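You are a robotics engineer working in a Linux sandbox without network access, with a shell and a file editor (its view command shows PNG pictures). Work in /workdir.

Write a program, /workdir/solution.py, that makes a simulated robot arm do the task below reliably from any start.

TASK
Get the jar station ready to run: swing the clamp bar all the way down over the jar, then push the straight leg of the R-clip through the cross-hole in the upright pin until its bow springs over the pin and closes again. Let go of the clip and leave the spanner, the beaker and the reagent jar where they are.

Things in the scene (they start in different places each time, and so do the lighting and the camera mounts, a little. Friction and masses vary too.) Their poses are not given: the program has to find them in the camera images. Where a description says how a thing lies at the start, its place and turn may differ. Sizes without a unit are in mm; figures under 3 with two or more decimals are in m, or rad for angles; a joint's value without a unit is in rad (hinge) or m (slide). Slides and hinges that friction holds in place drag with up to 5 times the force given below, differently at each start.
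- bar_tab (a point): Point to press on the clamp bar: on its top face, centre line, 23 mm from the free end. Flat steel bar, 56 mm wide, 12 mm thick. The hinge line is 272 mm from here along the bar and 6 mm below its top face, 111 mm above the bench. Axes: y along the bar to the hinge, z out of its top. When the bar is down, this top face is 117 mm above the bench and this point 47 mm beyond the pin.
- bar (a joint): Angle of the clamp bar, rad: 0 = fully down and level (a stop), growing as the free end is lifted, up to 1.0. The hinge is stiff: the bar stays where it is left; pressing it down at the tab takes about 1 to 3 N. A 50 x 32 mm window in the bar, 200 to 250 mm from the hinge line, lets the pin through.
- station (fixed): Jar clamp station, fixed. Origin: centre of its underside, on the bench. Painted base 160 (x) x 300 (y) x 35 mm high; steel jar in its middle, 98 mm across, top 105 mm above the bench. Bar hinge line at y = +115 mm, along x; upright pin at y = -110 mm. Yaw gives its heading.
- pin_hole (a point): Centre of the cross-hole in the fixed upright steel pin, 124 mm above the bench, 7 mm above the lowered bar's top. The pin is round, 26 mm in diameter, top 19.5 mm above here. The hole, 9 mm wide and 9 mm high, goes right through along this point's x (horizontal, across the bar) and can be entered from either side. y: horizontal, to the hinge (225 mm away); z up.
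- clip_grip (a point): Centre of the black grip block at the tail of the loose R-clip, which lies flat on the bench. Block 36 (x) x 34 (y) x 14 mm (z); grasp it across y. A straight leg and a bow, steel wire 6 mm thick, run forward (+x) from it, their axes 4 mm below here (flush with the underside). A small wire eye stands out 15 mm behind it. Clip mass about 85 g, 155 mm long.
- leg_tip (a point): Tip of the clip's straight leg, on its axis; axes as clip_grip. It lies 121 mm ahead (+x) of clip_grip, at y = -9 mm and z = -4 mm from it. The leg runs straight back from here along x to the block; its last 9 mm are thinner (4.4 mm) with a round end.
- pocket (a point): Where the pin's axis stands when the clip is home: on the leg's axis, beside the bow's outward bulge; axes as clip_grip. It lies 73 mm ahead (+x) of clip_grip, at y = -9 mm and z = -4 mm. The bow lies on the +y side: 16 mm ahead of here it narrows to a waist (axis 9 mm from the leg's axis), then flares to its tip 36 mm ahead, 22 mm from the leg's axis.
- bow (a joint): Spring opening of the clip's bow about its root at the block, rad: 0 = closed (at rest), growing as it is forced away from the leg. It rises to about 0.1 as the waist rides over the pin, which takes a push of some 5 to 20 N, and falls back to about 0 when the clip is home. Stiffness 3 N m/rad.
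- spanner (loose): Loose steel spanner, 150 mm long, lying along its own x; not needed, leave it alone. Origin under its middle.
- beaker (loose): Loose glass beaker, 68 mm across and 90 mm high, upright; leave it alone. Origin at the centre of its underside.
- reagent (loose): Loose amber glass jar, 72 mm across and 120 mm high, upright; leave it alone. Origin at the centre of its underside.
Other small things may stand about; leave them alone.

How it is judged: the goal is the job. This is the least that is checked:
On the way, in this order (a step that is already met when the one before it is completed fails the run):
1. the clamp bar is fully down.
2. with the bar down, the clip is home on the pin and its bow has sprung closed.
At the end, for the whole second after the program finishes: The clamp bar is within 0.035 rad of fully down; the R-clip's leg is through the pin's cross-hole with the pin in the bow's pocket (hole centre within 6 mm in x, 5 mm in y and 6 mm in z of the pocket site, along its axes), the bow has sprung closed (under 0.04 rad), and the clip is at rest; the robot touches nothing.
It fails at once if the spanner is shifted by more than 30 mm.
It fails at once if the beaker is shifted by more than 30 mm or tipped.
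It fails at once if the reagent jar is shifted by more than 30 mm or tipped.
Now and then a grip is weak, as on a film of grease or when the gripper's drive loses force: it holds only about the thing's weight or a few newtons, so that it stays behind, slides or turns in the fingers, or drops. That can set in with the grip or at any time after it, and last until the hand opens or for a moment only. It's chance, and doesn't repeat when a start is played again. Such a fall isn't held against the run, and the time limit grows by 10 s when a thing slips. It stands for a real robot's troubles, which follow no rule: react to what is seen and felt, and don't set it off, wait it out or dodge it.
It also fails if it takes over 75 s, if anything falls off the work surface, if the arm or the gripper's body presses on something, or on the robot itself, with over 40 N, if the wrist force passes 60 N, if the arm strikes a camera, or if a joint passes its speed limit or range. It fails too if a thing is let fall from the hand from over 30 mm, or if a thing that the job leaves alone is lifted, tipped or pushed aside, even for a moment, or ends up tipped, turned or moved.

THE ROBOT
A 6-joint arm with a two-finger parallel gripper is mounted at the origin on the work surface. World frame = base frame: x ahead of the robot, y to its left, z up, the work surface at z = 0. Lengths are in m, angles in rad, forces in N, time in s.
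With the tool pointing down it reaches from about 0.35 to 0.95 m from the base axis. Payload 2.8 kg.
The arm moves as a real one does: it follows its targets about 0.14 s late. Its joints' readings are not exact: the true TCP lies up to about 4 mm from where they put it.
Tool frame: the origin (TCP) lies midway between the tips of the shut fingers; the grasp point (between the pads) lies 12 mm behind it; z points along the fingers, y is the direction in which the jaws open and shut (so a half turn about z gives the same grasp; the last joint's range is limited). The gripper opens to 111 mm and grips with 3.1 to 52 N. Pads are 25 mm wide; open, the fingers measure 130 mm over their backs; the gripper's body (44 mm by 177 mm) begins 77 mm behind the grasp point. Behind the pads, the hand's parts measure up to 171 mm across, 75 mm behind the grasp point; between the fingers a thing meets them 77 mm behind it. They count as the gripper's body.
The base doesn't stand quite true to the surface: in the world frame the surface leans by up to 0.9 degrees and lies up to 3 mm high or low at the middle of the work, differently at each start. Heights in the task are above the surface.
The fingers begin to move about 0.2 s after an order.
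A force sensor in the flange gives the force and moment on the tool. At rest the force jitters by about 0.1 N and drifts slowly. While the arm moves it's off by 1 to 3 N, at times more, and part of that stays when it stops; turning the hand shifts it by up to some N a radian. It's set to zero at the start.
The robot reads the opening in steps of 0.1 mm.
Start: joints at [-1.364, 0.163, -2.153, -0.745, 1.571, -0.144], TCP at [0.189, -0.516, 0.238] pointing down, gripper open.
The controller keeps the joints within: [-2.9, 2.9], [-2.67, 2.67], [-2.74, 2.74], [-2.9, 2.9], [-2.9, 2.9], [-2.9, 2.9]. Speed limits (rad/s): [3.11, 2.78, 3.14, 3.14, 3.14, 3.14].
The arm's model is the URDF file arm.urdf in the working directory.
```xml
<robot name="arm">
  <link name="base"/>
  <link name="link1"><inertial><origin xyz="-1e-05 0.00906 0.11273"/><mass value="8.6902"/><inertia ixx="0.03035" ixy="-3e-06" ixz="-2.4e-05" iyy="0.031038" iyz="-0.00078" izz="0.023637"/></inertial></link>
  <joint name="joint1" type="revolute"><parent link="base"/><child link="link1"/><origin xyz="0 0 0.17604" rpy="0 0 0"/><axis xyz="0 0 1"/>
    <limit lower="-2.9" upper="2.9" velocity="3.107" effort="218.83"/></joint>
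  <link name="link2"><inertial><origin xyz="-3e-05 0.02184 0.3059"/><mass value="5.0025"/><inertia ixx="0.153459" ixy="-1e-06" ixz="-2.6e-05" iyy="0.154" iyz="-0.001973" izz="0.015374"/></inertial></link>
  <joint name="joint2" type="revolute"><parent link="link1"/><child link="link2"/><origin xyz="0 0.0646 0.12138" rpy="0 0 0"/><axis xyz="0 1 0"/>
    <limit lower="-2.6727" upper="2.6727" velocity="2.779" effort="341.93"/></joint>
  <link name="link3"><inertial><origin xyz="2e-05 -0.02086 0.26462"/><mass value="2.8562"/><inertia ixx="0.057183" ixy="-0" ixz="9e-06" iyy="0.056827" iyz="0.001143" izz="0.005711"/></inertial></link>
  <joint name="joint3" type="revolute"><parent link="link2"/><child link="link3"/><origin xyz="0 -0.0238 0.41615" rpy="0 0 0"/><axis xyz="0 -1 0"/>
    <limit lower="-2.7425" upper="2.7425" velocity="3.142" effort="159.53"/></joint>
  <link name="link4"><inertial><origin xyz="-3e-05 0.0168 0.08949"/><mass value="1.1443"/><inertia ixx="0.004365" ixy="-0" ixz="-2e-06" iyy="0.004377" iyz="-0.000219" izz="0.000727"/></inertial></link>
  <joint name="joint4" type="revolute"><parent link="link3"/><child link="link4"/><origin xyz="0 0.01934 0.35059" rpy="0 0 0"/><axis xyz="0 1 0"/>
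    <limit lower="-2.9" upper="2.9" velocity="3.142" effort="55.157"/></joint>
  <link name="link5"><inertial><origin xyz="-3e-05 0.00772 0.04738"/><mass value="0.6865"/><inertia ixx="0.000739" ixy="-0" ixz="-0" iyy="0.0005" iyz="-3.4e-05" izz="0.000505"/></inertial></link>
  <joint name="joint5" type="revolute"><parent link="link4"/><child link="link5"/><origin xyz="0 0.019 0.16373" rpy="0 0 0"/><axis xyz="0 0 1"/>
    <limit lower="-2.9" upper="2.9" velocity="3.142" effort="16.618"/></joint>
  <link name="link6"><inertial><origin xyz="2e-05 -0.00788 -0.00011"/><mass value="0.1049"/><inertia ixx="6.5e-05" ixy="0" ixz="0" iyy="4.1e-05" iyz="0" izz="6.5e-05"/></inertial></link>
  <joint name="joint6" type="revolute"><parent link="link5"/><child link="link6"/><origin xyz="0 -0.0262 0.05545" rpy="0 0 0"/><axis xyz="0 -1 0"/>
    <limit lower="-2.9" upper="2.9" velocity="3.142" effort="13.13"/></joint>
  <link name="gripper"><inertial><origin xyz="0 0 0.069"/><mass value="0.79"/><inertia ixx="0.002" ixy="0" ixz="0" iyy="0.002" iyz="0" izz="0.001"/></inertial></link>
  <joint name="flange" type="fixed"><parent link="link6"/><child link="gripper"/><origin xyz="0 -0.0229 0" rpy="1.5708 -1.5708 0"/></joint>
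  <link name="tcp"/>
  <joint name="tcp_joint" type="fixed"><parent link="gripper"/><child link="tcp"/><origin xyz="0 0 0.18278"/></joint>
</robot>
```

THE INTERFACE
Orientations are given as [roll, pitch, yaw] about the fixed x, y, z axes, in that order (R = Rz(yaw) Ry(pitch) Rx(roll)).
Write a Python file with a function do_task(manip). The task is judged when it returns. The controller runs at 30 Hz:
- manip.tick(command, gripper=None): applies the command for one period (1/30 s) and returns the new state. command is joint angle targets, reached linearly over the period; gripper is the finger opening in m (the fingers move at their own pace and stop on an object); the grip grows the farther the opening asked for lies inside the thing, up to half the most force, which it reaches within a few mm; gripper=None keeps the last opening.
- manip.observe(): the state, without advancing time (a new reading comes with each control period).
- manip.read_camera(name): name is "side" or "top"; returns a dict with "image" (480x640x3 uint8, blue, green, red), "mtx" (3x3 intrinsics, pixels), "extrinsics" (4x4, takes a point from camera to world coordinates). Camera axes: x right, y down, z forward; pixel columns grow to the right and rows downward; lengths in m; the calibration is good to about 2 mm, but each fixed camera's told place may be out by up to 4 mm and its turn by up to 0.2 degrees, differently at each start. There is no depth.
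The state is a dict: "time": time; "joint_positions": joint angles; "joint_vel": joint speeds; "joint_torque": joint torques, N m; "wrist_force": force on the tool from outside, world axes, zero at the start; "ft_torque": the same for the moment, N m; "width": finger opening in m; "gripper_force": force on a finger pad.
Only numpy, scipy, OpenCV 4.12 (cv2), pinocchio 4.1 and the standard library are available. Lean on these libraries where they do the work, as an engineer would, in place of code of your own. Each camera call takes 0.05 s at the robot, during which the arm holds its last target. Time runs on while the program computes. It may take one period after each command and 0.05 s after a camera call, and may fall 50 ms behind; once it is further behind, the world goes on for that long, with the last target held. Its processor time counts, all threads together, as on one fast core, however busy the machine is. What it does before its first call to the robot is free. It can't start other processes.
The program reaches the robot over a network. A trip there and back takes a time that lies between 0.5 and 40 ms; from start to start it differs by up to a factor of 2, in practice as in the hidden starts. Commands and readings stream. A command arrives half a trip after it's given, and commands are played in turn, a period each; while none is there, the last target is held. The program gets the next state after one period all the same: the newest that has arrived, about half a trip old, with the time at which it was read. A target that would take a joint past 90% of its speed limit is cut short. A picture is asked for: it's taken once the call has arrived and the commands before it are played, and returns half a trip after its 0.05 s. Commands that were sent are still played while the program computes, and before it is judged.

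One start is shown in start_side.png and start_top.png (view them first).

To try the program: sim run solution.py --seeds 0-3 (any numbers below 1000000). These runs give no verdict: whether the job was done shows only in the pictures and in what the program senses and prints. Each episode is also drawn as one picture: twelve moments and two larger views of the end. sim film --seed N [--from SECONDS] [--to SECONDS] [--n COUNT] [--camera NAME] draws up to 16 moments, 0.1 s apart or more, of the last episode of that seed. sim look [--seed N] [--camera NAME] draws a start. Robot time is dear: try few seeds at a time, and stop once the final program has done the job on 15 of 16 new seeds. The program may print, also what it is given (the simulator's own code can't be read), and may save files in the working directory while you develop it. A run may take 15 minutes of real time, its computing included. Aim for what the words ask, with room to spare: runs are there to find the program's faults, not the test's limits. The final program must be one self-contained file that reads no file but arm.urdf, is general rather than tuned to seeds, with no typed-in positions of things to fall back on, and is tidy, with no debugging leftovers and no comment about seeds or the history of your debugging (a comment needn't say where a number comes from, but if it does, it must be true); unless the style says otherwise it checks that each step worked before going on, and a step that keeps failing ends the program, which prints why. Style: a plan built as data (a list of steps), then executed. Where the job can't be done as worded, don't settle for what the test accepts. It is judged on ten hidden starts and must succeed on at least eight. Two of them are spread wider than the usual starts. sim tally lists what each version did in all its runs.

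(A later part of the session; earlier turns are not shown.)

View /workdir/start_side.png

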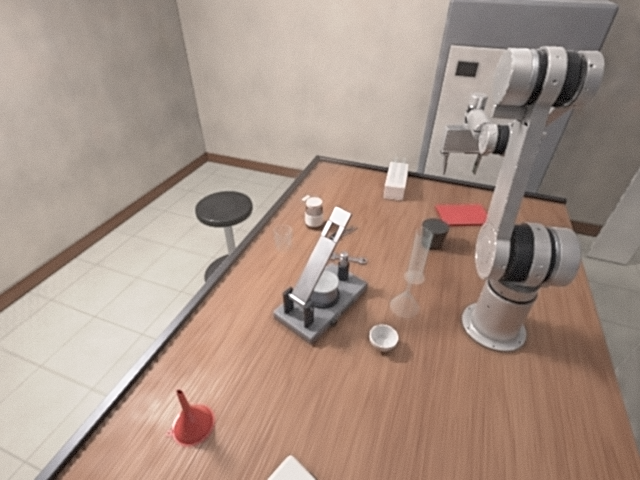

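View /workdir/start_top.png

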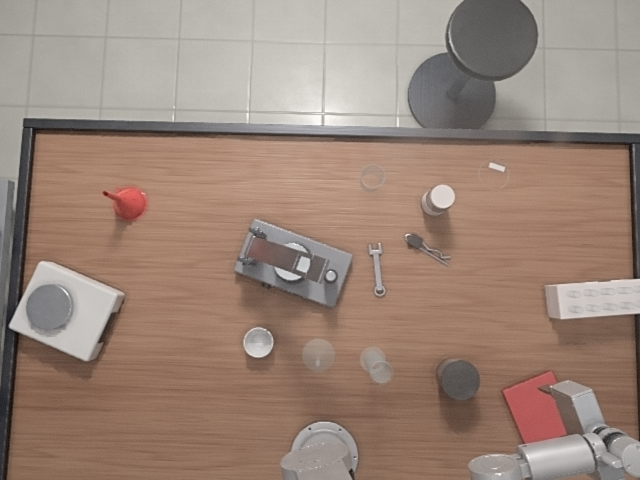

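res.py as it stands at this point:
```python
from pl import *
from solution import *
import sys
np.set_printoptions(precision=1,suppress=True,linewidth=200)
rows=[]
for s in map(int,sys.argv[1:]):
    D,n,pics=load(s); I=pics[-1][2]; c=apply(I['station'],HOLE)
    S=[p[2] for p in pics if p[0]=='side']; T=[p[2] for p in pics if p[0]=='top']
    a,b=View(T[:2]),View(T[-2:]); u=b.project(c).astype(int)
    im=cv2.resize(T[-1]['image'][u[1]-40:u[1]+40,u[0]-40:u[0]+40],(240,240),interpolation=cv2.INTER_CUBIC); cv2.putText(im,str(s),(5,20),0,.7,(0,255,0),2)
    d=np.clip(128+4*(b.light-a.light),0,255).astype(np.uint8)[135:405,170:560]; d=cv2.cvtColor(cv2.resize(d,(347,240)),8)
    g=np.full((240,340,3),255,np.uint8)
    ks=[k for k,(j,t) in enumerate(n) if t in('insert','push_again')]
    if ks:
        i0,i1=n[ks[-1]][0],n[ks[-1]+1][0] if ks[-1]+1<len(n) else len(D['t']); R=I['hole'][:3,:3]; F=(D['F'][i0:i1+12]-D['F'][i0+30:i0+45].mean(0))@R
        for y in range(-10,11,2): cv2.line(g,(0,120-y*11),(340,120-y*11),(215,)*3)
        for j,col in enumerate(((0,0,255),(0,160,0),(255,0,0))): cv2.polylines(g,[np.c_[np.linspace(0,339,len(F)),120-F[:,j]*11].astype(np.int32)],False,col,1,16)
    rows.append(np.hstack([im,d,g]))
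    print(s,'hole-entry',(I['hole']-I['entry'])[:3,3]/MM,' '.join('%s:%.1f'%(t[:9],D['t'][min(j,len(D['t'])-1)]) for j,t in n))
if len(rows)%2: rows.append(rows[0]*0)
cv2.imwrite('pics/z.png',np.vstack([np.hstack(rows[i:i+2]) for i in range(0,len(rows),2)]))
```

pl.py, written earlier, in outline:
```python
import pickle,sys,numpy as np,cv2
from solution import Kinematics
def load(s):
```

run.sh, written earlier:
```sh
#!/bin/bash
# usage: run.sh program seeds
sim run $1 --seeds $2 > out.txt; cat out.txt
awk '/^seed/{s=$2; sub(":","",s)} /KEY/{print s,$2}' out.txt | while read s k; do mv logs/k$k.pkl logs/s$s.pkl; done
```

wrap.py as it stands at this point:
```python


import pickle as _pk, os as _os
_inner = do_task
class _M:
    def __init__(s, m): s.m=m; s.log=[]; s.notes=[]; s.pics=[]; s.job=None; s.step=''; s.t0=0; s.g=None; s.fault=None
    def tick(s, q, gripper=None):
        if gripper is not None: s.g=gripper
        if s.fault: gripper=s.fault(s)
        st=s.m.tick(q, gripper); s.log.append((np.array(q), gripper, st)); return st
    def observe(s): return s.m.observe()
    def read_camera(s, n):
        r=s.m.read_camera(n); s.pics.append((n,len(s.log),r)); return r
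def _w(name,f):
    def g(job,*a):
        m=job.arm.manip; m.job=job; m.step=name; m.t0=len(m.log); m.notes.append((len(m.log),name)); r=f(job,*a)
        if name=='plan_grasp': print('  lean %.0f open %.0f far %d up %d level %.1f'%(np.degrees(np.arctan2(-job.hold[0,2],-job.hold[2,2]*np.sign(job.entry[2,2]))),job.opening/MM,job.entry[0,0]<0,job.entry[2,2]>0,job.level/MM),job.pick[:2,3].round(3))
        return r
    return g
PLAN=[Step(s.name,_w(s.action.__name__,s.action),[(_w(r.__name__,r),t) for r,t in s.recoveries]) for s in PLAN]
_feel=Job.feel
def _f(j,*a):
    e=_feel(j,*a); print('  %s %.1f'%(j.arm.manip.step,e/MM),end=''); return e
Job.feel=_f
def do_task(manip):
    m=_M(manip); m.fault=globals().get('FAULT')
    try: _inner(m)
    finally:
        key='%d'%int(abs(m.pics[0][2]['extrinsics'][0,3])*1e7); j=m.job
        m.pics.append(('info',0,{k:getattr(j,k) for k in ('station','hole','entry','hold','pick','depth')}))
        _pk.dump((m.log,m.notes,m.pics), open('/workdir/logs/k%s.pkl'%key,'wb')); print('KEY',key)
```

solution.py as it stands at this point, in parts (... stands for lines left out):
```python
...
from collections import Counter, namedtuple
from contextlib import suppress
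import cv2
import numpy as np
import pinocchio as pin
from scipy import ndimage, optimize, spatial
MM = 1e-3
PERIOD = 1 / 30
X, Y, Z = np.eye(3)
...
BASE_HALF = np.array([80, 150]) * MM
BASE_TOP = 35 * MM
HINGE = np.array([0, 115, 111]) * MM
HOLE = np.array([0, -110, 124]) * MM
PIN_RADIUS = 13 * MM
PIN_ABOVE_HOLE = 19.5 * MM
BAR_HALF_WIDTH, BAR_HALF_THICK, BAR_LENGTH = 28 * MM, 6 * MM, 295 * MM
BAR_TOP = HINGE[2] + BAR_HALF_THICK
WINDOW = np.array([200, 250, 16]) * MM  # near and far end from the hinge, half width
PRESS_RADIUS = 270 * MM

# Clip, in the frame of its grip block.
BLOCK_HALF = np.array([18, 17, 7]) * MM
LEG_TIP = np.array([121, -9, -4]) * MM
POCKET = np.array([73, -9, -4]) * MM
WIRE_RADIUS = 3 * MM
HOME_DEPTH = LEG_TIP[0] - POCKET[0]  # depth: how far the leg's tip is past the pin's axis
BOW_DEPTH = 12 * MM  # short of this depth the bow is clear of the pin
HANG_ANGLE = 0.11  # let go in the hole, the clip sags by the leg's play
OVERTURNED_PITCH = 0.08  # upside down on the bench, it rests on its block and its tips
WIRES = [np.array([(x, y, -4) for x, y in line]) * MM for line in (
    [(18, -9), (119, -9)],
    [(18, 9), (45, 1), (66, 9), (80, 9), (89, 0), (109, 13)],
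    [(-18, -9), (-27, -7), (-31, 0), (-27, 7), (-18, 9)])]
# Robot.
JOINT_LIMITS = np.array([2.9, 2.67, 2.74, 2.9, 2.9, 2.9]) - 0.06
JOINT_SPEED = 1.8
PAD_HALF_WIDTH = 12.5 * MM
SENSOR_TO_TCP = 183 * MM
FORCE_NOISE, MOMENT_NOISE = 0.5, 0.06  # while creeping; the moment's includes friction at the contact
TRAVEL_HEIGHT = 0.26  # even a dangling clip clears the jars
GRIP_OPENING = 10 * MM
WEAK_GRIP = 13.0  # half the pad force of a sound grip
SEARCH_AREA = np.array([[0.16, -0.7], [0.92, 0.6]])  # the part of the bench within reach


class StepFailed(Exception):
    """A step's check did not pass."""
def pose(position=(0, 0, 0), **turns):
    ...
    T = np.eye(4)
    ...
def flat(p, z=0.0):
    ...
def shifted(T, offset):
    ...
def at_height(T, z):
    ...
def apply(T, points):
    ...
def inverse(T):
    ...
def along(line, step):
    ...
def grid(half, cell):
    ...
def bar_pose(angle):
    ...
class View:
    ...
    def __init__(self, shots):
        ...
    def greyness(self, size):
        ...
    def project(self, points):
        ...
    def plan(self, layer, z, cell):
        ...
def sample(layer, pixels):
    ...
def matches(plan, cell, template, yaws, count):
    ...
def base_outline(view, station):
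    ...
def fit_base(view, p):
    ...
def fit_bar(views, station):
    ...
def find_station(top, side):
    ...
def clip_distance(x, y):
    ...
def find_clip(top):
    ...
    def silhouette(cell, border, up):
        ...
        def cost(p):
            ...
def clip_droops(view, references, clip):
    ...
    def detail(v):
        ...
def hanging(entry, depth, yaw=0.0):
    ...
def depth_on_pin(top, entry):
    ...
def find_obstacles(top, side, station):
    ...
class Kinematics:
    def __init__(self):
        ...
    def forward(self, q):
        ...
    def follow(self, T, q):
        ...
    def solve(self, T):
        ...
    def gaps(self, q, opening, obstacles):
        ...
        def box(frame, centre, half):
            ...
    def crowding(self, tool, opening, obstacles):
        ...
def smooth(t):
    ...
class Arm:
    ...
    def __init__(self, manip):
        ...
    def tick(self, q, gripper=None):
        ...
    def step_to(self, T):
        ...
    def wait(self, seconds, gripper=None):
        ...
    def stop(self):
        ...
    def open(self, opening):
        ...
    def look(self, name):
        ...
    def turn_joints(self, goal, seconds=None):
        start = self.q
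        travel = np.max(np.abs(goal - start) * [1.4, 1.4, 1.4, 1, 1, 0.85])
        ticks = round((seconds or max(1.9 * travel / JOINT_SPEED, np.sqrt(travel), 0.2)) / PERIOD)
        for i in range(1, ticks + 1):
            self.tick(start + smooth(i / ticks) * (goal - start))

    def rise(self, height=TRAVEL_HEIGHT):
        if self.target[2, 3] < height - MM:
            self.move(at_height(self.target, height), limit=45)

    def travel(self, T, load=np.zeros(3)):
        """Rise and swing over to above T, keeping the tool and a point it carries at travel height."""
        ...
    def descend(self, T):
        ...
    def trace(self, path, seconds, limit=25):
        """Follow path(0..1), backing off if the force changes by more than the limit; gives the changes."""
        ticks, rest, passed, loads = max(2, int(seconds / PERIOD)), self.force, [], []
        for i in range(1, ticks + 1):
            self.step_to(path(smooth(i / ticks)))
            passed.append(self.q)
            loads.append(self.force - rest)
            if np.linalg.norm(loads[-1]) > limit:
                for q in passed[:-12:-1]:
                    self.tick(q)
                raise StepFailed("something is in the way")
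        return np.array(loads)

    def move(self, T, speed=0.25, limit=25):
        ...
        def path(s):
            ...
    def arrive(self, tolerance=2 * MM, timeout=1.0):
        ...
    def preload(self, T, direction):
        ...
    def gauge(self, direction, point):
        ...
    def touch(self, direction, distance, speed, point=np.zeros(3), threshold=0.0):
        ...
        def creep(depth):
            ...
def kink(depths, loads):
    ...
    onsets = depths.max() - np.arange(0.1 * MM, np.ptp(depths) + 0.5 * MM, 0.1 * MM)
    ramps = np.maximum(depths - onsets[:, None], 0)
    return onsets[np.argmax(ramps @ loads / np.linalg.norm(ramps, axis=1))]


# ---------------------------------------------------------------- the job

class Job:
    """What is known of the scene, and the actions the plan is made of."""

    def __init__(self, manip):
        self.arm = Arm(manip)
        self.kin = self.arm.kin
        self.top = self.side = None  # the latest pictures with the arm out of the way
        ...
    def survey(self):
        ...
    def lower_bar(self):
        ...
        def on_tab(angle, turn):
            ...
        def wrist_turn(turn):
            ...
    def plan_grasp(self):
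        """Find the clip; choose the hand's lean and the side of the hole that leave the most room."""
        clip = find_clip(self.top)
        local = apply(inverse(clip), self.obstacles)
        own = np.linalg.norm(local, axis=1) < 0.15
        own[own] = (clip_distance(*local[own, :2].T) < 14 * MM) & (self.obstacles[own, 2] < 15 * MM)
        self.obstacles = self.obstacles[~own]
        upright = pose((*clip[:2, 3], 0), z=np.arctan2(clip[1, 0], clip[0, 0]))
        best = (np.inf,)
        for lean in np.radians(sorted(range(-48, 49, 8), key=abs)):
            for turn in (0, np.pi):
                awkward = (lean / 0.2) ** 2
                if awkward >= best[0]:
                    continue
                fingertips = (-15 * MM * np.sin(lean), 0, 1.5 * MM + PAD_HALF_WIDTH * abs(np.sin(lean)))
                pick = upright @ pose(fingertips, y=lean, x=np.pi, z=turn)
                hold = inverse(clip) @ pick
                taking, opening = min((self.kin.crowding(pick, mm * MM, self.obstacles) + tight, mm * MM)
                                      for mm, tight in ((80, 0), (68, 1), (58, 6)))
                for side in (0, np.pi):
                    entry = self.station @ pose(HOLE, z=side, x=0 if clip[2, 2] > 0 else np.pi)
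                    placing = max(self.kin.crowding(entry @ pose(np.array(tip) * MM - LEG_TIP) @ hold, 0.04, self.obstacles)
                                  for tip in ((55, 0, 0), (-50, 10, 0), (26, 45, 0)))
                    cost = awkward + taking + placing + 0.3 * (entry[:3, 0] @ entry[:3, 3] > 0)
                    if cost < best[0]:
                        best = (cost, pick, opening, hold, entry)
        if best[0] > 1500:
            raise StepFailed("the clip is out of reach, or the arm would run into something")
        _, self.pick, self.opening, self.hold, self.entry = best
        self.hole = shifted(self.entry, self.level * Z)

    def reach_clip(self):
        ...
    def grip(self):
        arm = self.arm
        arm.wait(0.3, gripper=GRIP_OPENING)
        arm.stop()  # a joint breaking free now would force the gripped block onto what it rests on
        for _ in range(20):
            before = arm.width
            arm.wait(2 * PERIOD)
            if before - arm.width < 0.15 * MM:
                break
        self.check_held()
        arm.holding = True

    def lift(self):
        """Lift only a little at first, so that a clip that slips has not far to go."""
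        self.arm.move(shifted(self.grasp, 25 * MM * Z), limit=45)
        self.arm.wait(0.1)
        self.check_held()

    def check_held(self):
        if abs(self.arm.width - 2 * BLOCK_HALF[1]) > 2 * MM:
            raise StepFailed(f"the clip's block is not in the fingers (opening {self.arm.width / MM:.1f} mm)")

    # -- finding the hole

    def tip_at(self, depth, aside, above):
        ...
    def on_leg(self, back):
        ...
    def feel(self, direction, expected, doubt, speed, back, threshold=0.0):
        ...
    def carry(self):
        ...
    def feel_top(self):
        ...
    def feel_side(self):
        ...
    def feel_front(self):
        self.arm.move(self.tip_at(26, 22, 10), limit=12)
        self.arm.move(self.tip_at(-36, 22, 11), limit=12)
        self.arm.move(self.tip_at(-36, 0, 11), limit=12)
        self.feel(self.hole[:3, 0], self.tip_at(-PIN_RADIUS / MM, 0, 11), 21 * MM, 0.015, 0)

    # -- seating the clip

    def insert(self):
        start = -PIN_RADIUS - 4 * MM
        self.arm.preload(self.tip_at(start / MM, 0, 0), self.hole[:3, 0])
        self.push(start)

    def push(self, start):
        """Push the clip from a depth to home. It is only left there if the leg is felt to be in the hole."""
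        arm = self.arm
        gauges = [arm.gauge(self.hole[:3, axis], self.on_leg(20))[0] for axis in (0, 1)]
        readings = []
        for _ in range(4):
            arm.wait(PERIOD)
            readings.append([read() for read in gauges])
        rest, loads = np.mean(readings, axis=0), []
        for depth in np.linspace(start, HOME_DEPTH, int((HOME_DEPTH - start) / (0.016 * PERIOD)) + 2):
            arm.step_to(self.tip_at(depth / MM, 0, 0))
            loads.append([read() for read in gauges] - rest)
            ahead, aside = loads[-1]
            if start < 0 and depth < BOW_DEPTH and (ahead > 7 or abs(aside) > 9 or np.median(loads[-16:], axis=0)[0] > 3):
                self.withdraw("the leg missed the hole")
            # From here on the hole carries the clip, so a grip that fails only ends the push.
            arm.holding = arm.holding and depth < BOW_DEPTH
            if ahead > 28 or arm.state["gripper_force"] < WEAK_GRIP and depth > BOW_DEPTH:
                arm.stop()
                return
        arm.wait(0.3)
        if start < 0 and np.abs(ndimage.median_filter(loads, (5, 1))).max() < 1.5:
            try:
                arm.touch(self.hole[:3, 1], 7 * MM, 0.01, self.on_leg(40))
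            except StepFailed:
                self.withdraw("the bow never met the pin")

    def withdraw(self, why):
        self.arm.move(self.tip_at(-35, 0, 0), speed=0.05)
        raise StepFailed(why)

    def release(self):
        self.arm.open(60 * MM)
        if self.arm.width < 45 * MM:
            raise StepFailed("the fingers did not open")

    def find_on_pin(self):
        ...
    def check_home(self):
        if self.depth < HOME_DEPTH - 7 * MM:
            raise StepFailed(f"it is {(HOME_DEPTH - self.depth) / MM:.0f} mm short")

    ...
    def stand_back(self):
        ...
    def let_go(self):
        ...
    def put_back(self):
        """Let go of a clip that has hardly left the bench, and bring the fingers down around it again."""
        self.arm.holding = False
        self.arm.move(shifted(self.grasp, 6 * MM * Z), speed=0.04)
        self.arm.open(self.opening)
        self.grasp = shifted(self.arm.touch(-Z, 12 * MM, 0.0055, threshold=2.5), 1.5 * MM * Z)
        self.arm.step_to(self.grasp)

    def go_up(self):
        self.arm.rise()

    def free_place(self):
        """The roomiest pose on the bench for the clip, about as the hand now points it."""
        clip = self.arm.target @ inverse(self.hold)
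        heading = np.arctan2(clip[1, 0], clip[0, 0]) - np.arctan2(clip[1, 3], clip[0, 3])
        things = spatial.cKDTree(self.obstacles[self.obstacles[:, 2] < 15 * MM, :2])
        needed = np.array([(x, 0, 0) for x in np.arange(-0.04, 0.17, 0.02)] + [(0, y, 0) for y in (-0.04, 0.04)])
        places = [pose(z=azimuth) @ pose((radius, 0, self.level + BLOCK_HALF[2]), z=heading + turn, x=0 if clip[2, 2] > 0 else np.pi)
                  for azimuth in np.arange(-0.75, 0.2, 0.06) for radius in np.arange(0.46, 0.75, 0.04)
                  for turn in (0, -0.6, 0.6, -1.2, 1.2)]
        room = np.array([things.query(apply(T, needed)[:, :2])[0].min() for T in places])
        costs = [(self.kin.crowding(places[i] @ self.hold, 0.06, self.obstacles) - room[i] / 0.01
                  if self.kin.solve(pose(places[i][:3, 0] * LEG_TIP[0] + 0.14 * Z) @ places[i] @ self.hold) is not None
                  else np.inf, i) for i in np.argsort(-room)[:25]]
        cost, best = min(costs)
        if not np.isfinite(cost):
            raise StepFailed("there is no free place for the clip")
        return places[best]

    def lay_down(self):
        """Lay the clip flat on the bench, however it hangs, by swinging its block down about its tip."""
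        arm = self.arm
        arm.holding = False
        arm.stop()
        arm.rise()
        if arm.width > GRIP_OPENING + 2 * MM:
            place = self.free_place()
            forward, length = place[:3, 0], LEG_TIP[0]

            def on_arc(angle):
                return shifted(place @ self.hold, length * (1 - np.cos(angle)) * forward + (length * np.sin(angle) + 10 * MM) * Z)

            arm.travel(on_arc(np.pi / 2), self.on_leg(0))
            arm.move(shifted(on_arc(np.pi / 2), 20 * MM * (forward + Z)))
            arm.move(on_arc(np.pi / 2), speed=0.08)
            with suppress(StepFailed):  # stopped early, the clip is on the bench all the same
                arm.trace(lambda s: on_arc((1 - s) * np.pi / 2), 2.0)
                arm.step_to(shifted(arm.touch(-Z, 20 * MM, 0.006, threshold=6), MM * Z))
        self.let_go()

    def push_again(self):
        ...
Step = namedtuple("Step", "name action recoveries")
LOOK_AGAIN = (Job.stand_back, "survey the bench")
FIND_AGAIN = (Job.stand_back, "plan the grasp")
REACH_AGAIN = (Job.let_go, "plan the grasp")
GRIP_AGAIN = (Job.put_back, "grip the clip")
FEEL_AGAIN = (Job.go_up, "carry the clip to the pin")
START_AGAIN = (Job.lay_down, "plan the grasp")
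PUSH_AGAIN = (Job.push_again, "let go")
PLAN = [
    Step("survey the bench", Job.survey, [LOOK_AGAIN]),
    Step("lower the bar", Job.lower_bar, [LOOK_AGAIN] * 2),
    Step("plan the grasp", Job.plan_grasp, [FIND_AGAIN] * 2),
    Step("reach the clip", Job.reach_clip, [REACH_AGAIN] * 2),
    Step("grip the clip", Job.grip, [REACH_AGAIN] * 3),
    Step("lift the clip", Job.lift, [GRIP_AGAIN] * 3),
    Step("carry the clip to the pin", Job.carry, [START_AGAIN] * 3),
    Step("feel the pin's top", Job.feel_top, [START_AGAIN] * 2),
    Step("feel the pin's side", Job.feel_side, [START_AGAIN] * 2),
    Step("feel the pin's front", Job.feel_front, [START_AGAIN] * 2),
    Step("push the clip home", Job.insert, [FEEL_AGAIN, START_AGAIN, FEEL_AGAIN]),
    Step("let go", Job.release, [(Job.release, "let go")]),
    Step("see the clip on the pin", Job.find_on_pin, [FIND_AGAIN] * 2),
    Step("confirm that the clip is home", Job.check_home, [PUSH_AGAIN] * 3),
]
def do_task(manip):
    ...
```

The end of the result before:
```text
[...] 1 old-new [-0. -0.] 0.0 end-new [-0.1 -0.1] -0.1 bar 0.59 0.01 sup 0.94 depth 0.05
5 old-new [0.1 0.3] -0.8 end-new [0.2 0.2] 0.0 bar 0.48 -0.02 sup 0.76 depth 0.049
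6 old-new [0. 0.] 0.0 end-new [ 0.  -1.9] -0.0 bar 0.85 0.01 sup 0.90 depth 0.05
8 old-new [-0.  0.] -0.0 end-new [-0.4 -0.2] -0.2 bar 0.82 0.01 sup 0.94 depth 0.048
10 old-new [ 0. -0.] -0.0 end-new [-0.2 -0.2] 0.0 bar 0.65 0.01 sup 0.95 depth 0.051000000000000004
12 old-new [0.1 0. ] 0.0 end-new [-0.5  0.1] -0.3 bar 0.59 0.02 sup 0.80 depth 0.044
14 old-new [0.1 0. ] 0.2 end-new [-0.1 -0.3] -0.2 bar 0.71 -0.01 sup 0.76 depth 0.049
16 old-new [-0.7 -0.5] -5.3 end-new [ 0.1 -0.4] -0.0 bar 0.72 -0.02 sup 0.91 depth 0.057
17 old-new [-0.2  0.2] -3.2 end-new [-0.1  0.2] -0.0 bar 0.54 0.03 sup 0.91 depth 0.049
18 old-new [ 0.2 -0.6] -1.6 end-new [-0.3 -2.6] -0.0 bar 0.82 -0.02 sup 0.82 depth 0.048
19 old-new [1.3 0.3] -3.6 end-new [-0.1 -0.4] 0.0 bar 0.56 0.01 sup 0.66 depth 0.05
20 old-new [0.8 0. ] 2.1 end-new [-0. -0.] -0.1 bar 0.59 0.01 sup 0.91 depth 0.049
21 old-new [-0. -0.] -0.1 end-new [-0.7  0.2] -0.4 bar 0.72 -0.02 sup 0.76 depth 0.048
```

```bash
cd /workdir; python3 - <<'E'
s=open('solution.py').read()
def rep(a,b):
    global s
    assert s.count(a)==1,(a,s.count(a)); s=s.replace(a,b)
def between(a,b,new):
    global s
    i=s.index(a); j=s.index(b,i); s=s[:i]+new+s[j:]
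rep('''        for i in range(1, ticks + 1):
            self.tick(start + smooth(i / ticks) * (goal - start))
''','''        for i in range(1, ticks + 1):
            step = start + smooth(i / ticks) * (goal - start) - self.q
            try:
                self.tick(self.q + step)
            except StepFailed:  # brake gently, so as not to fling the clip
                for share in np.linspace(1, 0, min(10, ticks - i)):
                    self.tick(self.q + share * step)
                raise
''')
rep("        self.check_held()\n        arm.holding = True\n","        self.check_held()\n")
rep('''(opening {self.arm.width / MM:.1f} mm)")
''','''(opening {self.arm.width / MM:.1f} mm)")
        if self.arm.state["gripper_force"] < WEAK_GRIP:
            raise StepFailed("the grip on the clip is weak")
        self.arm.holding = True
''')
rep("BOW_DEPTH = 12 * MM  # short of this depth the bow is clear of the pin","CARRIED_DEPTH = 9 * MM  # from this depth on the hole carries the clip; the bow is still clear of the pin")
between("    def insert(self)","    def release(self)",'''    def insert(self):
        """Thread the leg and push the clip home. It is only left there if the leg is felt to be in the hole."""
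        arm, start = self.arm, -PIN_RADIUS - 4 * MM
        try:
            arm.preload(self.tip_at(start / MM, 0, 0), self.hole[:3, 0])
            if self.push(start) < 1.5:  # no bow was felt, so see whether the hole's wall is there
                arm.touch(self.hole[:3, 1], 7 * MM, 0.01, self.on_leg(40))
        except StepFailed:
            arm.holding = False
            arm.move(self.tip_at(-35, 0, 0), speed=0.05)
            raise

    def push(self, start):
        """Move the clip from a depth to home; gives the greatest load felt."""
        arm = self.arm
        gauges = [arm.gauge(self.hole[:3, axis], self.on_leg(20))[0] for axis in (0, 1)]
        readings = []
        for _ in range(4):
            arm.wait(PERIOD)
            readings.append([read() for read in gauges])
        rest, loads = np.mean(readings, axis=0), []
        for depth in np.linspace(start, HOME_DEPTH, int(abs(HOME_DEPTH - start) / (0.016 * PERIOD)) + 2):
            arm.holding = depth < CARRIED_DEPTH  # further in, a grip that fails only ends the push
            arm.step_to(self.tip_at(depth / MM, 0, 0))
            loads.append([read() for read in gauges] - rest)
            ahead, aside = loads[-1]
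            if arm.holding and (ahead > 7 or abs(aside) > 9 or np.median(loads[-16:], axis=0)[0] > 3):
                raise StepFailed("the leg missed the hole")
            if not arm.holding and (abs(ahead) > 28 or arm.state["gripper_force"] < WEAK_GRIP):
                arm.stop()
                return np.inf
        arm.wait(0.3)
        return np.abs(ndimage.median_filter(loads, (5, 1))).max()

''')
rep('''        if self.depth < HOME_DEPTH - 7 * MM:
            raise StepFailed(f"it is {(HOME_DEPTH - self.depth) / MM:.0f} mm short")''','''        """Within this range the bow's spring keeps the pin in its pocket."""
        if abs(self.depth - HOME_DEPTH) > 8.5 * MM:
            raise StepFailed(f"it is {abs(self.depth - HOME_DEPTH) / MM:.0f} mm from there")''')
rep("        arm.holding = False\n        arm.stop()\n        arm.rise()\n","        arm.holding = False\n        arm.rise()\n")
rep("((80, 0), (68, 1), (58, 6))","((80, 0), (70, 1), (62, 6))")
between("    def free_place","    def lay_down",'''    def free_place(self):
        """The roomiest pose on the bench for laying the clip down, about as the hand now points it."""
        clip = self.arm.target @ inverse(self.hold)
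        heading = np.arctan2(clip[1, 0], clip[0, 0]) - np.arctan2(clip[1, 3], clip[0, 3])
        swept = [(x, 0, 0) for x in np.arange(-0.04, 0.17, 0.02)] + [(0, y, 0) for y in (-0.04, 0.04)]
        swept += [lay_offset(X, angle) + LEG_TIP[0] * X for angle in np.linspace(0, np.pi / 2, 6)]
        places = [pose(z=azimuth) @ pose((radius, 0, self.level + BLOCK_HALF[2]), z=heading + turn)
                  for azimuth in np.arange(-0.75, 0.2, 0.06) for radius in np.arange(0.46, 0.75, 0.04)
                  for turn in (0, -0.6, 0.6, -1.2, 1.2)]
        room = spatial.cKDTree(self.obstacles).query([apply(T, swept) for T in places])[0].min(axis=1)
        options = []
        for i in np.argsort(-room)[:20]:
            place = places[i] @ pose(x=0 if self.entry[2, 2] > 0 else np.pi)
            ends = [shifted(place @ self.hold, lay_offset(place[:3, 0], angle)) for angle in (0, np.pi / 2)]
            options.append((sum(self.kin.crowding(T, 0.07, self.obstacles) for T in ends) - room[i] / 0.01, place))
        cost, place = min(options, key=lambda option: option[0])
        if cost > MAX_CROWDING:
            raise StepFailed("there is no free place for the clip")
        return place

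''')
between("            forward, length = place","            with suppress",'''
            def on_arc(angle):
                return shifted(place @ self.hold, lay_offset(place[:3, 0], angle))

            arm.travel(on_arc(np.pi / 2), self.on_leg(0))
            arm.move(on_arc(np.pi / 2))
''')
rep("arm.touch(-Z, 20 * MM, 0.006, threshold=6)","arm.touch(-Z, 24 * MM, 0.007, threshold=7)")
rep("class Job:",'''def lay_offset(forward, angle):
    """Where the block is, from its place on the bench, when the clip stands on its tip at an angle."""
    return LEG_TIP[0] * ((1 - np.cos(angle)) * forward + np.sin(angle) * Z) + 10 * MM * Z


class Job:''')
rep("best[0] > 1500","best[0] > MAX_CROWDING")
rep("GRIP_OPENING = 10","MAX_CROWDING = 1500  # more than this is a sure collision\nGRIP_OPENING = 10")
open('solution.py','w').write(s)
E
mk(){ cat solution.py wrap.py > $1; cat >> $1 <<E

def FAULT(m):
    st=m.__dict__.setdefault('fs',[0])
    if st[0]==0 and m.step=='$2' and len(m.log)-m.t0>$3: st[0]=1; m.fw=m.log[-1][2]['width']; print('  FAULT at',round(m.log[-1][2]['time'],1))
    if st[0]==1 and m.g>0.04: st[0]=2
    return m.fw+$4 if st[0]==1 else m.g
E
}; declare -f mk > mk.sh
mk f1.py grip 14 0.0008; mk f2.py carry 35 -0.0002; mk f3.py feel_side 45 0.001; mk f4.py insert 115 0.001
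sed -i "s/m.step=='grip' and len(m.log)-m.t0>14/m.step=='lift'/" f1.py
for i in 1 2 3 4; do ./run.sh f$i.py $((21+i)) | grep -v -e KEY -e printed; done;  python3 res.py 22 23 24 25
```

View /workdir/pics/z.png

```text
seed 22: stopped at 24.98 s: the program stopped with an error, or used up its computing time (24.98 s, 0.65 s of it while the program computed)
  peaks (forces smoothed over 0.04 s; joint_speed as a share of its limit): {'wrist_N': 26.91, 'joint_speed': 0.66}
    Traceback (most recent call last):
      File "/workdir/f1.py", line 969, in do_task
        try: _inner(m)
             ~~~~~~^^^
      File "/workdir/f1.py", line 928, in do_task
        step.action(job)
        ~~~~~~~~~~~^^^^^
      File "/workdir/f1.py", line 958, in g
        m=job.arm.manip; m.job=job; m.step=name; m.t0=len(m.log); m.notes.append((len(m.log),name)); r=f(job,*a)
                                                                                                       ~^^^^^^^^
      File "/workdir/f1.py", line 747, in feel_top
        droop = -self.feel(-Z, resting, 14 * MM, 0.009, 24, threshold=2.2)
                 ~~~~~~~~~^^^^^^^^^^^^^^^^^^^^^^^^^^^^^^^^^^^^^^^^^^^^^^^^
    TypeError: _f() got an unexpected keyword argument 'threshold'
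      lean 16 open 80 far 1 up 1 level -0.9 [ 0.472 -0.24 ]
      FAULT at 16.2
    16.5 s: could not lift the clip: the grip on the clip has gone weak
seed 22 drawn, picture: /workdir/pics/film_39_22.png
1 run
seed 23: stopped at 18.76 s: the program stopped with an error, or used up its computing time (18.76 s, 0.62 s of it while the program computed)
  peaks (forces smoothed over 0.04 s; joint_speed as a share of its limit): {'wrist_N': 27.23, 'joint_speed': 0.41}
    Traceback (most recent call last):
      File "/workdir/f2.py", line 969, in do_task
        try: _inner(m)
             ~~~~~~^^^
      File "/workdir/f2.py", line 928, in do_task
        step.action(job)
        ~~~~~~~~~~~^^^^^
      File "/workdir/f2.py", line 958, in g
        m=job.arm.manip; m.job=job; m.step=name; m.t0=len(m.log); m.notes.append((len(m.log),name)); r=f(job,*a)
                                                                                                       ~^^^^^^^^
      File "/workdir/f2.py", line 747, in feel_top
        droop = -self.feel(-Z, resting, 14 * MM, 0.009, 24, threshold=2.2)
                 ~~~~~~~~~^^^^^^^^^^^^^^^^^^^^^^^^^^^^^^^^^^^^^^^^^^^^^^^^
    TypeError: _f() got an unexpected keyword argument 'threshold'
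      lean -8 open 80 far 1 up 1 level 2.3 [ 0.472 -0.306]
      FAULT at 16.4
seed 23 drawn, picture: /workdir/pics/film_40_23.png
1 run
seed 24: stopped at 21.85 s: the program stopped with an error, or used up its computing time (21.85 s, 0.32 s of it while the program computed)
  peaks (forces smoothed over 0.04 s; joint_speed as a share of its limit): {'wrist_N': 28.07, 'joint_speed': 0.65}
    Traceback (most recent call last):
      File "/workdir/f3.py", line 969, in do_task
        try: _inner(m)
             ~~~~~~^^^
      File "/workdir/f3.py", line 928, in do_task
        step.action(job)
        ~~~~~~~~~~~^^^^^
      File "/workdir/f3.py", line 958, in g
        m=job.arm.manip; m.job=job; m.step=name; m.t0=len(m.log); m.notes.append((len(m.log),name)); r=f(job,*a)
                                                                                                       ~^^^^^^^^
      File "/workdir/f3.py", line 747, in feel_top
        droop = -self.feel(-Z, resting, 14 * MM, 0.009, 24, threshold=2.2)
                 ~~~~~~~~~^^^^^^^^^^^^^^^^^^^^^^^^^^^^^^^^^^^^^^^^^^^^^^^^
    TypeError: _f() got an unexpected keyword argument 'threshold'
      lean 0 open 80 far 1 up 1 level 2.4 [ 0.59  -0.008]
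seed 24 drawn, picture: /workdir/pics/film_41_24.png
1 run
seed 25: stopped at 18.87 s: the program stopped with an error, or used up its computing time (18.87 s, 0.49 s of it while the program computed)
  peaks (forces smoothed over 0.04 s; joint_speed as a share of its limit): {'wrist_N': 29.51, 'joint_speed': 0.56}
    Traceback (most recent call last):
      File "/workdir/f4.py", line 969, in do_task
        try: _inner(m)
             ~~~~~~^^^
      File "/workdir/f4.py", line 928, in do_task
        step.action(job)
        ~~~~~~~~~~~^^^^^
      File "/workdir/f4.py", line 958, in g
        m=job.arm.manip; m.job=job; m.step=name; m.t0=len(m.log); m.notes.append((len(m.log),name)); r=f(job,*a)
                                                                                                       ~^^^^^^^^
      File "/workdir/f4.py", line 747, in feel_top
        droop = -self.feel(-Z, resting, 14 * MM, 0.009, 24, threshold=2.2)
                 ~~~~~~~~~^^^^^^^^^^^^^^^^^^^^^^^^^^^^^^^^^^^^^^^^^^^^^^^^
    TypeError: _f() got an unexpected keyword argument 'threshold'
      lean 0 open 80 far 1 up 1 level 1.4 [ 0.605 -0.21 ]
seed 25 drawn, picture: /workdir/pics/film_42_25.png
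1 run
22 hole-entry [ 0.   0.  -0.9] survey:0.6 lower_bar:0.6 plan_gras:8.8 reach_cli:8.8 grip:15.5 lift:16.3 put_back:16.5 grip:19.3 lift:20.0 carry:20.5 feel_top:24.0
23 hole-entry [0.  0.  2.3] survey:0.5 lower_bar:0.5 plan_gras:8.8 reach_cli:8.8 grip:14.1 lift:14.8 carry:15.3 feel_top:17.8
24 hole-entry [0.  0.  2.4] survey:0.5 lower_bar:0.5 plan_gras:8.5 reach_cli:8.5 grip:16.3 lift:17.1 carry:17.5 feel_top:20.8
25 hole-entry [0.  0.  1.4] survey:0.6 lower_bar:0.6 plan_gras:8.1 reach_cli:8.1 grip:14.5 lift:15.2 carry:15.7 feel_top:17.9
```

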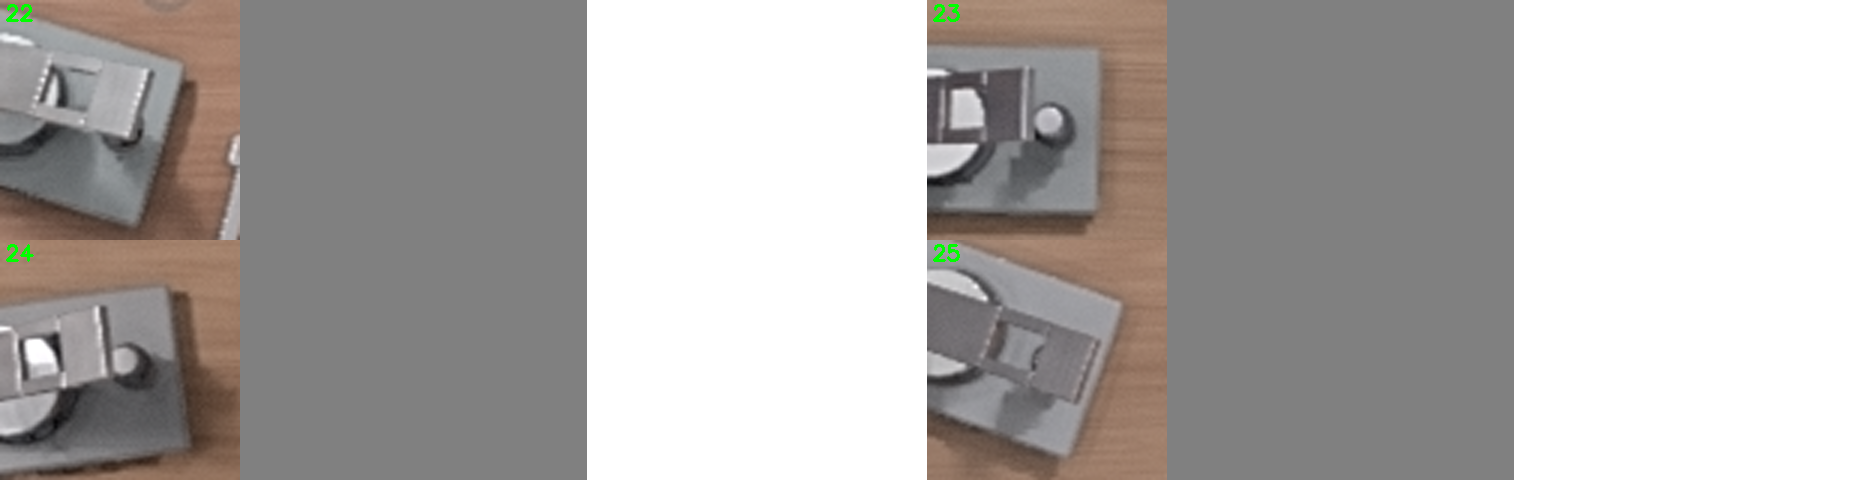

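```bash
cd /workdir; sed -i 's/def _f(j,\*a):/def _f(j,*a,**k):/; s/e=_feel(j,\*a);/e=_feel(j,*a,**k);/' wrap.py; wc -l solution.py; python3 -c "
from pl import *
D,n,_=load(23); print(D['g'][-70::6].round(1),D['w'][-1])"
source mk.sh; mk f2.py carry 30 0.00012; mk f3.py feel_side 45 0.001; mk f4.py insert 115 0.001
for i in 2 3 4; do ./run.sh f$i.py $((21+i)) | grep -v -e KEY -e printed; done;  python3 res.py 23 24 25
```

View /workdir/pics/z.png

```text
942 solution.py
[25.9 25.9 25.9 14.3 13.8 13.8 13.8 13.8 13.8 13.8 13.8 13.8] 33.92
seed 23: ran (55.0 s, 0.95 s of it while the program computed)
  peaks (forces smoothed over 0.04 s; joint_speed as a share of its limit): {'wrist_N': 27.25, 'joint_speed': 0.5}
      lean -8 open 80 far 1 up 1 level 2.3 [ 0.472 -0.306]
      FAULT at 16.0
    16.9 s: could not carry the clip to the pin: the grip on the clip has gone weak
      lean -16 open 80 far 1 up 1 level 2.3 [ 0.481 -0.392]
      feel_top 3.3  feel_side 0.9  feel_front -2.0Done: the bar is down and the clip is home (seen 1 mm from it).
seed 23 drawn, picture: /workdir/pics/film_43_23.png
1 run
seed 24: ran (68.93 s, 0.73 s of it while the program computed)
  peaks (forces smoothed over 0.04 s; joint_speed as a share of its limit): {'wrist_N': 36.88, 'joint_speed': 0.65}
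      lean 0 open 80 far 1 up 1 level 2.4 [ 0.59  -0.008]
      feel_top 0.7  FAULT at 25.3
    25.6 s: could not feel the pin's side: the grip on the clip has gone weak
      lean 0 open 80 far 0 up 1 level 2.4 [0.711 0.141]
      feel_top 5.9  feel_side 10.5  feel_front -0.4Done: the bar is down and the clip is home (seen 1 mm from it).
seed 24 drawn, picture: /workdir/pics/film_44_24.png
1 run
seed 25: ran (47.38 s, 0.42 s of it while the program computed)
  peaks (forces smoothed over 0.04 s; joint_speed as a share of its limit): {'wrist_N': 29.51, 'joint_speed': 0.56}
      lean 0 open 80 far 1 up 1 level 1.4 [ 0.605 -0.21 ]
      feel_top 2.6  feel_side 0.9  feel_front -5.2  FAULT at 30.9
    34.6 s: could not confirm that the clip is home: it is 30 mm from there
    Done: the bar is down and the clip is home (seen 0 mm from it).
seed 25 drawn, picture: /workdir/pics/film_45_25.png
1 run
23 hole-entry [ 2.   0.9 -1.1] survey:0.4 lower_bar:0.4 plan_gras:8.5 reach_cli:8.5 grip:13.9 lift:14.6 carry:15.0 lay_down:17.0 plan_gras:25.4 reach_cli:25.4 grip:29.2 lift:30.0 carry:30.4 feel_top:33.0 feel_side:36.3 feel_fron:39.9 insert:43.0 release:49.8 find_on_p:50.4 check_hom:53.3
24 hole-entry [  1.2 -10.4  -3.5] survey:0.5 lower_bar:0.5 plan_gras:8.5 reach_cli:8.5 grip:16.4 lift:17.1 carry:17.5 feel_top:20.9 feel_side:23.8 lay_down:25.7 plan_gras:36.6 reach_cli:36.6 grip:42.0 lift:42.8 carry:43.2 feel_top:45.6 feel_side:49.2 feel_fron:53.5 insert:56.7 release:63.4 find_on_p:64.0 check_hom:67.2
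25 hole-entry [ 5.2 -1.1 -1.3] survey:0.4 lower_bar:0.4 plan_gras:8.0 reach_cli:8.0 grip:14.4 lift:15.1 carry:15.5 feel_top:17.7 feel_side:20.8 feel_fron:24.3 insert:27.1 release:31.2 find_on_p:31.8 check_hom:35.0 push_agai:35.0 release:42.3 find_on_p:42.9 check_hom:45.8
```

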